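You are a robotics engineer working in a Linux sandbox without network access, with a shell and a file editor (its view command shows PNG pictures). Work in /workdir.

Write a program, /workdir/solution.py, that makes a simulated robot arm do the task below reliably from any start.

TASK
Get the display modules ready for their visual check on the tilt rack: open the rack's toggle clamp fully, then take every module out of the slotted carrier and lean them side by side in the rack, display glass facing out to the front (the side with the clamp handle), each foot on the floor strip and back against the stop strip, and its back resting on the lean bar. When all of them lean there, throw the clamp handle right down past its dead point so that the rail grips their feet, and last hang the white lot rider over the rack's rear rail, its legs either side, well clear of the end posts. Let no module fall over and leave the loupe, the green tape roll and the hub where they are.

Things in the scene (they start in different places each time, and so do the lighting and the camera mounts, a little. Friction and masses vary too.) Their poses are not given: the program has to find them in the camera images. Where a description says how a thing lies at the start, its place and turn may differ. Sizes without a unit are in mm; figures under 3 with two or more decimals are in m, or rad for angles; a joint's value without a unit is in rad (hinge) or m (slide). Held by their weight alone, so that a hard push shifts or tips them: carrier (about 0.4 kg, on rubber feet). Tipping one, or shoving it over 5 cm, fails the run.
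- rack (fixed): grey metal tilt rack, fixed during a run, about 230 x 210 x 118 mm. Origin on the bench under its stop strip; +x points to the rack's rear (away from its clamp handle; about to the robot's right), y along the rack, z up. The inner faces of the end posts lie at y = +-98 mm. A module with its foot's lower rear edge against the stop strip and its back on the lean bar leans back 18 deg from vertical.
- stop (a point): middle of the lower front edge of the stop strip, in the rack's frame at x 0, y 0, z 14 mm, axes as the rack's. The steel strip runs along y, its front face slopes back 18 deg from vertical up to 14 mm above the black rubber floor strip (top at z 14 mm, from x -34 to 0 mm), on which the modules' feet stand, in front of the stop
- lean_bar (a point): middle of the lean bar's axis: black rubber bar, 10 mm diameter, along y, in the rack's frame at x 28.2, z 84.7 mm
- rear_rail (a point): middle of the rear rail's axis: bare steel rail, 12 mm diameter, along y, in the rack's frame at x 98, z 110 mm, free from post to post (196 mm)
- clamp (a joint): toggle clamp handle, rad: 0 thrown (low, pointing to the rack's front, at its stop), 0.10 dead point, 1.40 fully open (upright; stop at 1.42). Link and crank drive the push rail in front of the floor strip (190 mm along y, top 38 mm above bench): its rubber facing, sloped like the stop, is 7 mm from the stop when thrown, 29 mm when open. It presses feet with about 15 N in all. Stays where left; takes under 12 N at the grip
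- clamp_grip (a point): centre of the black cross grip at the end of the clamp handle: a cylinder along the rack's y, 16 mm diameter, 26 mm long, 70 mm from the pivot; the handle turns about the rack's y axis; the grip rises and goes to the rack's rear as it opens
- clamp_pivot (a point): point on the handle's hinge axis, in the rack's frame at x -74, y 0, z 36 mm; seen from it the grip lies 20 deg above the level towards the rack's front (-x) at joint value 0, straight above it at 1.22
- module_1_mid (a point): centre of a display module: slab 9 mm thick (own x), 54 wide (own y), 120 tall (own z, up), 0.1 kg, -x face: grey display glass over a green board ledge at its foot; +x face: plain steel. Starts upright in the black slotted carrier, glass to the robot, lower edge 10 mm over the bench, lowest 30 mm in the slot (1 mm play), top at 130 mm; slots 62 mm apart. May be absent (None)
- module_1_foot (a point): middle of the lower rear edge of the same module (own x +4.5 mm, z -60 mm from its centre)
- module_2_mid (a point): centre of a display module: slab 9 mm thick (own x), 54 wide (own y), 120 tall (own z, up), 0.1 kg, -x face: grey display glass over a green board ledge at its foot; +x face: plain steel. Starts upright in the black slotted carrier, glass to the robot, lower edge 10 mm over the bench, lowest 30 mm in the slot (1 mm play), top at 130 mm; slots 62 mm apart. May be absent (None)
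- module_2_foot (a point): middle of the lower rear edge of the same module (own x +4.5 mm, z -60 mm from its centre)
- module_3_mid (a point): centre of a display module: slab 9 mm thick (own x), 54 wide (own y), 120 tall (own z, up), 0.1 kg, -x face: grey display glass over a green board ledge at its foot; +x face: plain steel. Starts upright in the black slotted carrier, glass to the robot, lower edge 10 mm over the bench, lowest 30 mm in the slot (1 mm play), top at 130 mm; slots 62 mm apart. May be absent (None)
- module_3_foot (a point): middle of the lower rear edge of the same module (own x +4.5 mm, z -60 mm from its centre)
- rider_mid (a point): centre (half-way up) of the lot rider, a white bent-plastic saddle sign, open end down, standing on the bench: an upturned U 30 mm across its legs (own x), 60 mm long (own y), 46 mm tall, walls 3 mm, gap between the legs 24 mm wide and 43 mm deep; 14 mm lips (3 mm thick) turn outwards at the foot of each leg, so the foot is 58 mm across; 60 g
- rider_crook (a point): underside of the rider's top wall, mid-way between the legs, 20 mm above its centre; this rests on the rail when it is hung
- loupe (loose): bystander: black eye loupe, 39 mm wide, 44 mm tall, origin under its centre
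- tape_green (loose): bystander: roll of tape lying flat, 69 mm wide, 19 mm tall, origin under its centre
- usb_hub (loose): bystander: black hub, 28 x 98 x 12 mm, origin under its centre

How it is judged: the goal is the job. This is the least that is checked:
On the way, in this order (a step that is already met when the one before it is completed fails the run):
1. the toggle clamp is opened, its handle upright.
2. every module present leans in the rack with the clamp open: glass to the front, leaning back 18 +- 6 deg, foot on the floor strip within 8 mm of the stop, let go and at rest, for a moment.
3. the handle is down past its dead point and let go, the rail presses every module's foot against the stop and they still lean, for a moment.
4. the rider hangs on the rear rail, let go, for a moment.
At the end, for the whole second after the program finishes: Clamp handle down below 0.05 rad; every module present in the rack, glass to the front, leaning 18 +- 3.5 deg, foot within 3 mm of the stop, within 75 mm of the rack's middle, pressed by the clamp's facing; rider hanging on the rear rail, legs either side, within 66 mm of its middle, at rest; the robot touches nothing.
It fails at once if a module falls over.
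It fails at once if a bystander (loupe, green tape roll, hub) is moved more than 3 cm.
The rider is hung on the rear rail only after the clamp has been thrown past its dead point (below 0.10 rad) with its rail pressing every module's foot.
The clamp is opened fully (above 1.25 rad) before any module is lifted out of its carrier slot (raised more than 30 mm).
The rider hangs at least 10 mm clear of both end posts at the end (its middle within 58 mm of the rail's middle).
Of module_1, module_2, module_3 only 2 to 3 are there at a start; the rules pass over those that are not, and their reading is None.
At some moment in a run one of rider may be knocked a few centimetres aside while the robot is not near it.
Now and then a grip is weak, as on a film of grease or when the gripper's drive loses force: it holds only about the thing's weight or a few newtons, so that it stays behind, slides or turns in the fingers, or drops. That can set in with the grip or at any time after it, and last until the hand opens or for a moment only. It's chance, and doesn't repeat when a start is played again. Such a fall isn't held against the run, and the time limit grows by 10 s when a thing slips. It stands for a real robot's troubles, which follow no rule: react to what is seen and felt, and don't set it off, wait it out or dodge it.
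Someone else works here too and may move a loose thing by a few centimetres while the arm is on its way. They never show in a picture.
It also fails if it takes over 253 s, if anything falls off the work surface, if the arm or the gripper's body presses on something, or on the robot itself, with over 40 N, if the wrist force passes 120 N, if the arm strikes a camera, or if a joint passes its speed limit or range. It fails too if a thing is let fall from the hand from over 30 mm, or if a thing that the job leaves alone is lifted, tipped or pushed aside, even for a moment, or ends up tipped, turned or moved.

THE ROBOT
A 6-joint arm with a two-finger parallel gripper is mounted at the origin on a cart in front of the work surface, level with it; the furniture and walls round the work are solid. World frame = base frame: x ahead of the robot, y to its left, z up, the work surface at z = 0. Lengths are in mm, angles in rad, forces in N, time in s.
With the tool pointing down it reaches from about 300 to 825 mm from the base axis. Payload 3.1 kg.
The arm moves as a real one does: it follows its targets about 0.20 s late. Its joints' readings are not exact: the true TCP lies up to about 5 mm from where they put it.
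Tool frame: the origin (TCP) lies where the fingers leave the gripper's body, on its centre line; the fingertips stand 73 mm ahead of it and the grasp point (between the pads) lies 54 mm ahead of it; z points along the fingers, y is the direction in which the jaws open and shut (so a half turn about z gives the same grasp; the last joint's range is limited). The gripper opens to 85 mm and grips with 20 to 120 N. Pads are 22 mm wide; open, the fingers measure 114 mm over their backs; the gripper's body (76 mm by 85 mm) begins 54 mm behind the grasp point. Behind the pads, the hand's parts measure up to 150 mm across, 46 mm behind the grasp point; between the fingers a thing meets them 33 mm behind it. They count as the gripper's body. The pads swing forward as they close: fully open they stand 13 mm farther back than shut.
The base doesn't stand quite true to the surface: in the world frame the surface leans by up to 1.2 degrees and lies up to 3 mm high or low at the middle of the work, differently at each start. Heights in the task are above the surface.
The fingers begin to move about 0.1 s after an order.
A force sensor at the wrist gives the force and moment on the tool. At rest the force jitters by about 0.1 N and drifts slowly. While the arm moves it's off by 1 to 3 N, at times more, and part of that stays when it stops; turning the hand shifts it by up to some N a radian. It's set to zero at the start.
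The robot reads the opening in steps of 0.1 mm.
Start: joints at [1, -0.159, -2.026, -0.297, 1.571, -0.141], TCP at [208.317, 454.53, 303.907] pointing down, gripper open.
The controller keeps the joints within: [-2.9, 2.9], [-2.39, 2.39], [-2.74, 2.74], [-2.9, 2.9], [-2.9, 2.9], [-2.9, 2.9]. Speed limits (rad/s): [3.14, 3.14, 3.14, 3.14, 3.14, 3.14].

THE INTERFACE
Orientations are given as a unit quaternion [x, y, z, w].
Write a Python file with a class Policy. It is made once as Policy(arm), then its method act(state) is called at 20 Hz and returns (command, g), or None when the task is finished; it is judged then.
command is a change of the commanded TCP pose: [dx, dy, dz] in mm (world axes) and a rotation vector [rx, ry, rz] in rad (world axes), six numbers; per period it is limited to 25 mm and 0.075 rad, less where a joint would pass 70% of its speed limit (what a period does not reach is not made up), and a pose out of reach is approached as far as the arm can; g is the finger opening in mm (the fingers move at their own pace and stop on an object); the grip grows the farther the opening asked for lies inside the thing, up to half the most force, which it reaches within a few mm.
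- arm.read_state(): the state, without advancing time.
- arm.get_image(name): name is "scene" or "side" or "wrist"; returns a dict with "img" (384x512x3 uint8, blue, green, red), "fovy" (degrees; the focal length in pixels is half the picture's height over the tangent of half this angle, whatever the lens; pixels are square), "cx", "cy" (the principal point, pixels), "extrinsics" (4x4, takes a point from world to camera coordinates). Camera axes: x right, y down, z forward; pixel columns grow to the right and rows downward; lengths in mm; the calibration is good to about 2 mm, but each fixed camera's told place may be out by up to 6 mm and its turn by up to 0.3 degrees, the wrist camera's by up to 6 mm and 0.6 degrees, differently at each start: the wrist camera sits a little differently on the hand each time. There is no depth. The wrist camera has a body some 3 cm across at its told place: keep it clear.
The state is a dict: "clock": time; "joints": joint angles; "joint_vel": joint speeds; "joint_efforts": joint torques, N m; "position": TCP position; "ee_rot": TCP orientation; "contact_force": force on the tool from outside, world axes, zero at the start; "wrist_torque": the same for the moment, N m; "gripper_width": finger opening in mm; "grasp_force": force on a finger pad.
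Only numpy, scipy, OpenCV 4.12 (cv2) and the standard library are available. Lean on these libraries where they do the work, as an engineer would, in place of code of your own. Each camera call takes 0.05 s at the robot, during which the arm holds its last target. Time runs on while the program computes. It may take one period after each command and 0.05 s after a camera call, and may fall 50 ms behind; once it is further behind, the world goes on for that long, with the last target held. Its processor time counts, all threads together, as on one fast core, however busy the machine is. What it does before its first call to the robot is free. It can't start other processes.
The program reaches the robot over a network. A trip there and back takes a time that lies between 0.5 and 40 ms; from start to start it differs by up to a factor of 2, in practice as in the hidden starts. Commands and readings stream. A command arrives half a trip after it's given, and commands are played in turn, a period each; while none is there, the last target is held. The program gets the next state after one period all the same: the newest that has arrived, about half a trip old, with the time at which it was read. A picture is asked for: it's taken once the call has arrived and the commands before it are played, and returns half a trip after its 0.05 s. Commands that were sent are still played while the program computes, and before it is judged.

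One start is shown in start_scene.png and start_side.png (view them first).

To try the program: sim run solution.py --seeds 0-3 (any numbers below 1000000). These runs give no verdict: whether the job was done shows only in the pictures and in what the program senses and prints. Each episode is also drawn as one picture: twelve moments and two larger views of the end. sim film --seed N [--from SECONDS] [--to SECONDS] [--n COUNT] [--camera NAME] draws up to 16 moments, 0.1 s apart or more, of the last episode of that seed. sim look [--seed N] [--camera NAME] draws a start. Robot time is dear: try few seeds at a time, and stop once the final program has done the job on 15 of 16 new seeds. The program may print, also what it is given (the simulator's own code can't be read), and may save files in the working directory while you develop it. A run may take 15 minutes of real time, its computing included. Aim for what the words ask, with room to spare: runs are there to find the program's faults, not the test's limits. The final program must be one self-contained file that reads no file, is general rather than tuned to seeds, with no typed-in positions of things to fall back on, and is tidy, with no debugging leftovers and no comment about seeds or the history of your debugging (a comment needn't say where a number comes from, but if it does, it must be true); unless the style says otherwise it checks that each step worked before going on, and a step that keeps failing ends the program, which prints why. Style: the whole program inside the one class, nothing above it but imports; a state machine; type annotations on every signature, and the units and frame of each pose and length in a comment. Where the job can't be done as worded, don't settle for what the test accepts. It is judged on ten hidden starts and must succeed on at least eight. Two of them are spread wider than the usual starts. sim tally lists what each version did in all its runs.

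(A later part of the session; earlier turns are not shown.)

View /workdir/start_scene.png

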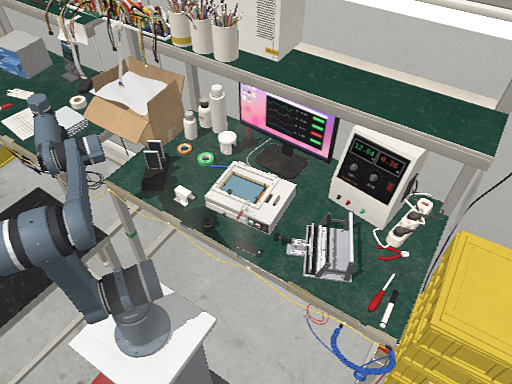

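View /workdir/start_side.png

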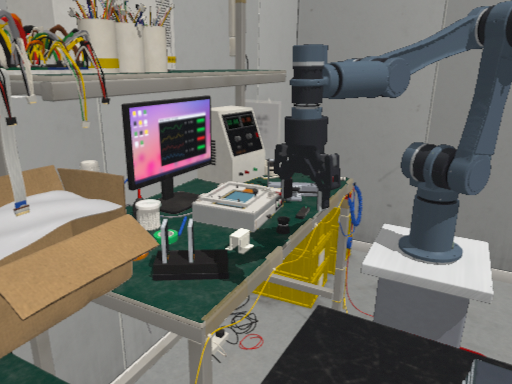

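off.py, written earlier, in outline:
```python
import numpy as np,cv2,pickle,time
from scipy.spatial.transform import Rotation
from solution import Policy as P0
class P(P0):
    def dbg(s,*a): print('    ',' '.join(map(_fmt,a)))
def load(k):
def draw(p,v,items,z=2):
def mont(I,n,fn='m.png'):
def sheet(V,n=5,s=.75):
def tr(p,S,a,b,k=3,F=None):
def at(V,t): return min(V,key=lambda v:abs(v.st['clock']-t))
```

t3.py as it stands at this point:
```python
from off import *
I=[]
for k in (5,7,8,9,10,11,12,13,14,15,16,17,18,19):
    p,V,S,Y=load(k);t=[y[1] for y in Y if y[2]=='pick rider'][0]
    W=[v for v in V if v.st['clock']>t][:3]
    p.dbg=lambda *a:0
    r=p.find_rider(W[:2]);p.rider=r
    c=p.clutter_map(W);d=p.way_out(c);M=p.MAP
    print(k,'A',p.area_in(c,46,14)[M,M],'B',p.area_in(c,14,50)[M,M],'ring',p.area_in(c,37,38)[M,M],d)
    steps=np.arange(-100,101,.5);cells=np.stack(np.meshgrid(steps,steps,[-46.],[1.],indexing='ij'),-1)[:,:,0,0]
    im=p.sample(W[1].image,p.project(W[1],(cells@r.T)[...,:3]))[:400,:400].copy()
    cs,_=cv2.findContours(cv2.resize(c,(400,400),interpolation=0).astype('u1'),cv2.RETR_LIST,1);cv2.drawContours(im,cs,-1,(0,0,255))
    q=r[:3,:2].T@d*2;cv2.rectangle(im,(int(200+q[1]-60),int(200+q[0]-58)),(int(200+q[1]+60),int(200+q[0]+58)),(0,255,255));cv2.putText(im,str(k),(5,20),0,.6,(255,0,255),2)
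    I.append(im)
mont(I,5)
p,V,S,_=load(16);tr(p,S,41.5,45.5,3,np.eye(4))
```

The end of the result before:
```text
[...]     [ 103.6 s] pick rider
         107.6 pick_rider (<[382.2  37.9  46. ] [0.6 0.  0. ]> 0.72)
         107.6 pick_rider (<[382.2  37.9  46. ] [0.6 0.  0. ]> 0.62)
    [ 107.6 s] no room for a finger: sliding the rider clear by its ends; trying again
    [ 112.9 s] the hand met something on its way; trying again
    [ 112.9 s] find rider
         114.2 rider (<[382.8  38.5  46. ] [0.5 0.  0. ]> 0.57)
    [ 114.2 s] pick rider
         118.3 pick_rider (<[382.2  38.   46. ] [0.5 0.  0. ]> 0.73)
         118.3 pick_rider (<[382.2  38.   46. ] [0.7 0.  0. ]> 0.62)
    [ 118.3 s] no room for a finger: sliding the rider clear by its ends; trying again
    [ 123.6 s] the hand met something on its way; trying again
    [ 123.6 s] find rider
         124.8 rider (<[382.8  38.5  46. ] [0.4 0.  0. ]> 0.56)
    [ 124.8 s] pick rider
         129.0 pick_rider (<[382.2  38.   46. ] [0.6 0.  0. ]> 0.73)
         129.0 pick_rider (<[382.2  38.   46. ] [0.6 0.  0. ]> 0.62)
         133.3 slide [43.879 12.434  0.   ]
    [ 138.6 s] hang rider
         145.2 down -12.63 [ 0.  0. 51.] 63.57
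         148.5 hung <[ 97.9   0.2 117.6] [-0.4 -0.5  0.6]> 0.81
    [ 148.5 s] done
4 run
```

```bash
cd /workdir; cat > t3.py <<'E'
from off import *
import sys
I=[]
for k,n in eval(sys.argv[1]):
    p,V,S,Y=load(k);t=[y[1] for y in Y if y[2]=='pick rider'][n]
    W=[v for v in V if v.st['clock']>t][:3]
    p.rider=r=p.reachable(p.detect_rider(W)[0])
    c=p.clutter_map(W,False);tl=p.clutter_map(W,True);d=p.way_out(c);M=p.MAP
    print(k,'A',p.area_in(tl,44,14)[M,M],'B',p.area_in(tl,14,50)[M,M],'ring',p.area_in(c,35,36)[M,M],d)
    steps=np.arange(-100,101,.5);cells=np.stack(np.meshgrid(steps,steps,[-46.],[1.],indexing='ij'),-1)[:,:,0,0]
    im=p.sample(W[2].image,p.project(W[2],(cells@r.T)[...,:3]))[:400,:400].copy()
    for m,col in ((c,(0,0,255)),(tl,(255,0,255))):
      cs,_=cv2.findContours(cv2.resize(m,(400,400),interpolation=0).astype('u1'),cv2.RETR_LIST,1);cv2.drawContours(im,cs,-1,col)
    q=r[:3,:2].T@d*2;cv2.rectangle(im,(int(200+q[1]-60),int(200+q[0]-58)),(int(200+q[1]+60),int(200+q[0]+58)),(0,255,255));cv2.putText(im,str(k),(5,20),0,.6,(255,0,255),2)
    I.append(np.hstack([im[:384],W[2].image]))
mont(I,2)
E
python3 t3.py "[(24,0),(21,0),(22,0),(22,1),(23,0)]"; python3 -c "
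from off import *
p,V,S,_=load(24);tr(p,S,110.3,112,2,np.eye(4));print();tr(p,S,133,137,4,np.eye(4))
p,V,S,_=load(22);print();tr(p,S,134.8,137.3,2,np.eye(4))"; sim film --seed 21 --from 109.5 --to 111.5 --n 6 --camera wrist
```

View /workdir/m.png

```text
24 A 480.0 B 328.0 ring 684.0 [41.88 12.42  0.  ]
21 A 340.0 B 0.0 ring 624.0 [23.99  0.52  0.  ]
22 A 264.0 B 0.0 ring 196.0 [-18.97   8.01   0.  ]
22 A 0.0 B 0.0 ring 0.0 [-3.98 -0.44  0.  ]
23 A 0.0 B 228.0 ring 92.0 [ 6.22 19.01  0.  ]
110.39 [382.4  38.  150. ] [0.2 0.  8.4] [ 0.3 -1.6  0.1] [ 0.04 -0.01  0.04] 72 72.0 0.0
110.49 [382.4  38.  147.4] [0.2 0.1 9.7] [ 0.1 -1.6  0.5] [ 0.04 -0.    0.04] 72 72.0 0.0
110.59 [382.4  38.1 144.2] [ 0.2  0.1 10.8] [ 0.4 -1.6  0.4] [0.05 0.01 0.04] 72 72.0 0.0
110.69 [382.4  38.1 140.6] [ 0.2  0.2 11.5] [ 0.5 -1.6  0.2] [0.04 0.01 0.04] 72 72.0 0.0
110.79 [382.4  38.1 136.7] [ 0.2  0.2 12. ] [ 0.3 -1.7  0. ] [0.04 0.   0.04] 72 72.0 0.0
110.89 [382.4  38.2 132.5] [ 0.2  0.3 12.1] [ 0.3 -1.4  0.4] [0.04 0.   0.05] 72 72.0 0.0
110.99 [382.4  38.2 128.2] [ 0.2  0.3 11.9] [ 0.1 -1.4  0.3] [ 0.04 -0.    0.04] 72 72.0 0.0
111.09 [382.3  38.3 123.8] [ 0.1  0.3 11.3] [ 0.2 -1.5  0. ] [ 0.03 -0.01  0.04] 72 72.0 0.0
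111.19 [382.3  38.3 119.6] [ 0.1  0.4 10.4] [ 0.4 -1.6  0.5] [0.04 0.01 0.04] 72 72.0 0.0
111.29 [382.3  38.4 115.7] [0.1 0.4 9.2] [ 0.4 -2.1  0.1] [0.04 0.01 0.04] 72 72.0 0.0
111.39 [382.3  38.4 112.1] [0.1 0.5 7.8] [ 0.5 -1.7  0.2] [0.03 0.01 0.04] 72 72.0 0.0
111.49 [382.3  38.4 109. ] [0.1 0.5 6.1] [ 0.2 -1.9  0.2] [ 0.03 -0.01  0.04] 72 72.0 0.0
111.59 [382.8  38.4 107.2] [0.6 0.5 5.1] [-0.1 -1.5  4.1] [-0.07  0.11  0.01] 72 72.0 1.4
111.69 [384.2  38.3 106.9] [ 0.6 -0.1 -5.1] [-3.1 -0.8 14.1] [-0.38  0.56 -0.11] 72 72.0 7.0
111.79 [384.6  38.3 106.9] [ 1.  -0.  -5.1] [-0.8 -1.2 11.6] [-0.37  0.18 -0.03] 72 72.0 5.8
111.89 [383.1  38.4 107.4] [-0.5  0.  -4.6] [ 0.8 -1.5  1.4] [-0.   -0.07  0.05] 72 72.0 0.4
111.99 [382.1  38.5 108.1] [-1.4  0.1 -3.9] [ 0.5 -1.5  0.5] [ 0.04 -0.    0.04] 72 72.0 0.0

133.02 [382.3  38.1  97.1] [0.1 0.1 0.1] [-0.1  0.2  0.2] [-0.02 -0.02 -0.01] 0 40.4 0.0
133.22 [382.6  38.   97.4] [0.4 0.  0.4] [ 0.1 -0.4  1. ] [-0.04 -0.04 -0.01] 0 28.7 63.4
133.42 [382.6  38.1  97.4] [-0.4 -0.2  0.4] [-0.  -0.   1.7] [-0.03 -0.01 -0.01] 0 28.7 63.5
133.62 [382.7  38.   97.4] [-2.4 -0.8  0.3] [-3.   0.2 10.6] [ 0.    0.63 -0.02] 0 28.7 64.6
133.82 [383.6  38.1  97.3] [-5.  -1.7  0.1] [-5.4  0.3 19.5] [ 0.05  1.11 -0.01] 0 28.7 65.8
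134.02 [386.5  38.   97.4] [-6.6 -3.1 -0. ] [-5.2 -0.2 18.4] [ 0.07  1.07 -0.02] 0 28.7 65.7
134.22 [390.6  38.6  97.4] [-7.9 -4.1 -0.2] [-3.8 -0.6 16.3] [ 0.04  0.81 -0.01] 0 28.7 65.5
134.42 [395.5  39.8  97.4] [-8.7 -4.5 -0.3] [-3.4 -0.8 13.9] [ 0.03  0.68 -0.01] 0 28.7 65.2
134.62 [400.8  41.3  97.5] [-9.  -4.5 -0.5] [-2.8 -0.4 11.3] [ 0.08  0.6  -0.  ] 0 28.7 64.8
134.82 [406.4  42.9  97.5] [-8.7 -4.4 -0.6] [-2.4 -0.4  9.9] [0.09 0.59 0.  ] 0 28.7 64.6
135.02 [411.7  44.4  97.5] [-8.  -4.2 -0.7] [-2.5 -0.3  8.8] [0.06 0.42 0.01] 0 28.7 64.5
135.22 [416.4  45.9  97.6] [-6.7 -3.7 -0.8] [-2.1 -0.5  8.2] [ 0.05  0.37 -0.01] 0 28.7 64.4
135.42 [420.3  46.9  97.6] [-5.1 -3.3 -0.9] [-1.8 -0.5  7.5] [0.04 0.32 0.  ] 0 28.7 64.3
135.62 [422.9  47.7  97.6] [-3.1 -2.7 -0.9] [-1.9 -0.5  7.1] [0.05 0.29 0.01] 0 28.7 64.3
135.82 [424.2  48.1  97.6] [-1.8 -2.4 -0.9] [-1.7 -0.4  6.9] [0.04 0.28 0.  ] 0 28.7 64.3
136.02 [424.5  48.2  97.6] [-1.5 -2.3 -1.3] [-1.8 -0.5  6.9] [ 0.04  0.27 -0.01] 0 28.7 64.3
136.22 [424.6  48.2  97.6] [-1.5 -2.3 -2.7] [-2.2 -0.5  8.1] [0.02 0.29 0.01] 0 28.7 64.4
136.42 [424.8  48.2  97.6] [-1.3 -2.3 -4.7] [-0.6 -0.5  8.8] [ 0.05 -0.16 -0.  ] 0 28.7 64.6
136.62 [423.9  48.3  97.8] [-2.2 -2.1 -7.3] [0.7 0.1 3.1] [ 0.02 -0.29 -0.02] 0 28.7 63.8
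136.82 [424.4  49.6 101.2] [-1.7 -0.8 -7.2] [-0.2  0.3 -0.6] [-0.   -0.03 -0.01] 0 28.7 63.4

134.82 [444.  121.9 105.1] [0.  0.2 3.1] [-2.8  1.2  0.5] [ 0.06  0.14 -0.09] 72 72.0 0.0
134.92 [444.  121.9 103.6] [0.  0.2 1.6] [-3.2  1.5 -0. ] [ 0.06  0.13 -0.1 ] 72 72.0 0.0
135.02 [444.  121.9 102.7] [0.  0.2 0.7] [-3.3  1.3  0.1] [ 0.06  0.15 -0.09] 72 72.0 0.0
135.12 [444.  121.9 102.3] [0.1 0.2 0.3] [-3.1  1.4  0.3] [ 0.05  0.14 -0.1 ] 72 72.0 0.0
135.22 [444.  121.9 102.2] [0.1 0.2 0.2] [-3.2  1.3  0.3] [ 0.06  0.13 -0.1 ] 0 72.0 0.0
135.32 [444.1 121.9 102.1] [0.1 0.2 0.1] [-3.2  1.3  0.4] [ 0.05  0.15 -0.09] 0 70.6 0.0
135.42 [444.5 121.7 102.9] [0.6 0.1 0.9] [-2.3  1.3  0.5] [ 0.07  0.06 -0.11] 0 57.7 65.9
135.52 [444.6 121.7 102.8] [0.6 0.1 0.8] [-2.7  1.3  4.7] [ 0.09  0.03 -0.11] 0 57.5 63.8
135.62 [444.6 121.8 102.8] [ 1.  -0.   0.8] [-3.3  1.2  4.8] [ 0.04  0.18 -0.11] 0 57.5 63.8
135.72 [444.1 121.7 102.2] [ 1.6 -0.6  0. ] [-3.1  1.3 -0.1] [ 0.05  0.14 -0.1 ] 0 59.8 5.2
135.82 [443.9 121.7 102. ] [ 3.2 -1.4 -0.3] [-2.8  1.5  0.5] [ 0.06  0.11 -0.1 ] 0 59.9 2.6
135.92 [443.  121.6 101.2] [ 4.6 -2.4 -1.2] [-2.7  1.1  0.4] [ 0.06  0.09 -0.1 ] 0 59.9 2.7
136.02 [441.4 121.4 100. ] [ 5.6 -3.7 -2.7] [-2.5  1.2 -0.1] [ 0.02  0.09 -0.1 ] 0 59.9 2.6
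136.12 [439.5 122.2 100.3] [ 6.4 -4.  -2.6] [-2.9  1.5 -0.2] [ 0.02  0.11 -0.09] 0 59.9 2.6
136.22 [437.3 123.6 101.1] [ 6.8 -3.8 -2. ] [-2.8  1.2  0.1] [ 0.03  0.1  -0.1 ] 0 59.9 2.6
136.32 [434.8 124.9 101.8] [ 6.6 -3.3 -1.4] [-3.   1.3  0.1] [ 0.02  0.1  -0.08] 0 59.9 2.5
136.42 [432.3 126.3 102.3] [ 5.8 -2.7 -1. ] [-3.1  1.3 -0. ] [ 0.02  0.11 -0.08] 0 59.9 2.4
136.52 [429.9 127.4 102.7] [ 4.5 -2.1 -0.8] [-3.   1.1  0.3] [ 0.04  0.1  -0.1 ] 0 59.9 2.4
136.62 [427.8 128.3 102.9] [ 2.8 -1.3 -0.6] [-3.   1.5  0.2] [ 0.04  0.1  -0.1 ] 0 59.9 2.3
136.72 [426.3 129.  103. ] [ 1.3 -0.7 -0.5] [-2.8  1.3 -0.1] [ 0.03  0.1  -0.09] 0 59.9 2.3
136.82 [425.5 129.4 103.2] [ 0.5 -0.3 -0.3] [-3.1  1.1  0.1] [ 0.02  0.14 -0.09] 0 59.9 2.3
136.92 [425.2 129.5 103.4] [ 0.2 -0.1 -0.1] [-3.   1.2 -0. ] [ 0.03  0.11 -0.1 ] 0 59.9 2.6
137.02 [425.1 129.6 103.4] [ 0.1 -0.1 -0.1] [-2.9  1.2 -0. ] [ 0.02  0.11 -0.09] 72 59.9 2.6
137.12 [425.1 129.6 103.5] [ 0.1 -0.  -0. ] [-3.   1.5  0.1] [ 0.06  0.13 -0.09] 72 61.2 0.0
137.22 [425.1 129.6 103.6] [0.1 0.  0.1] [-3.   1.4  0.3] [ 0.04  0.13 -0.09] 72 71.9 0.0
picture: /workdir/pics/part_3_21.png
```

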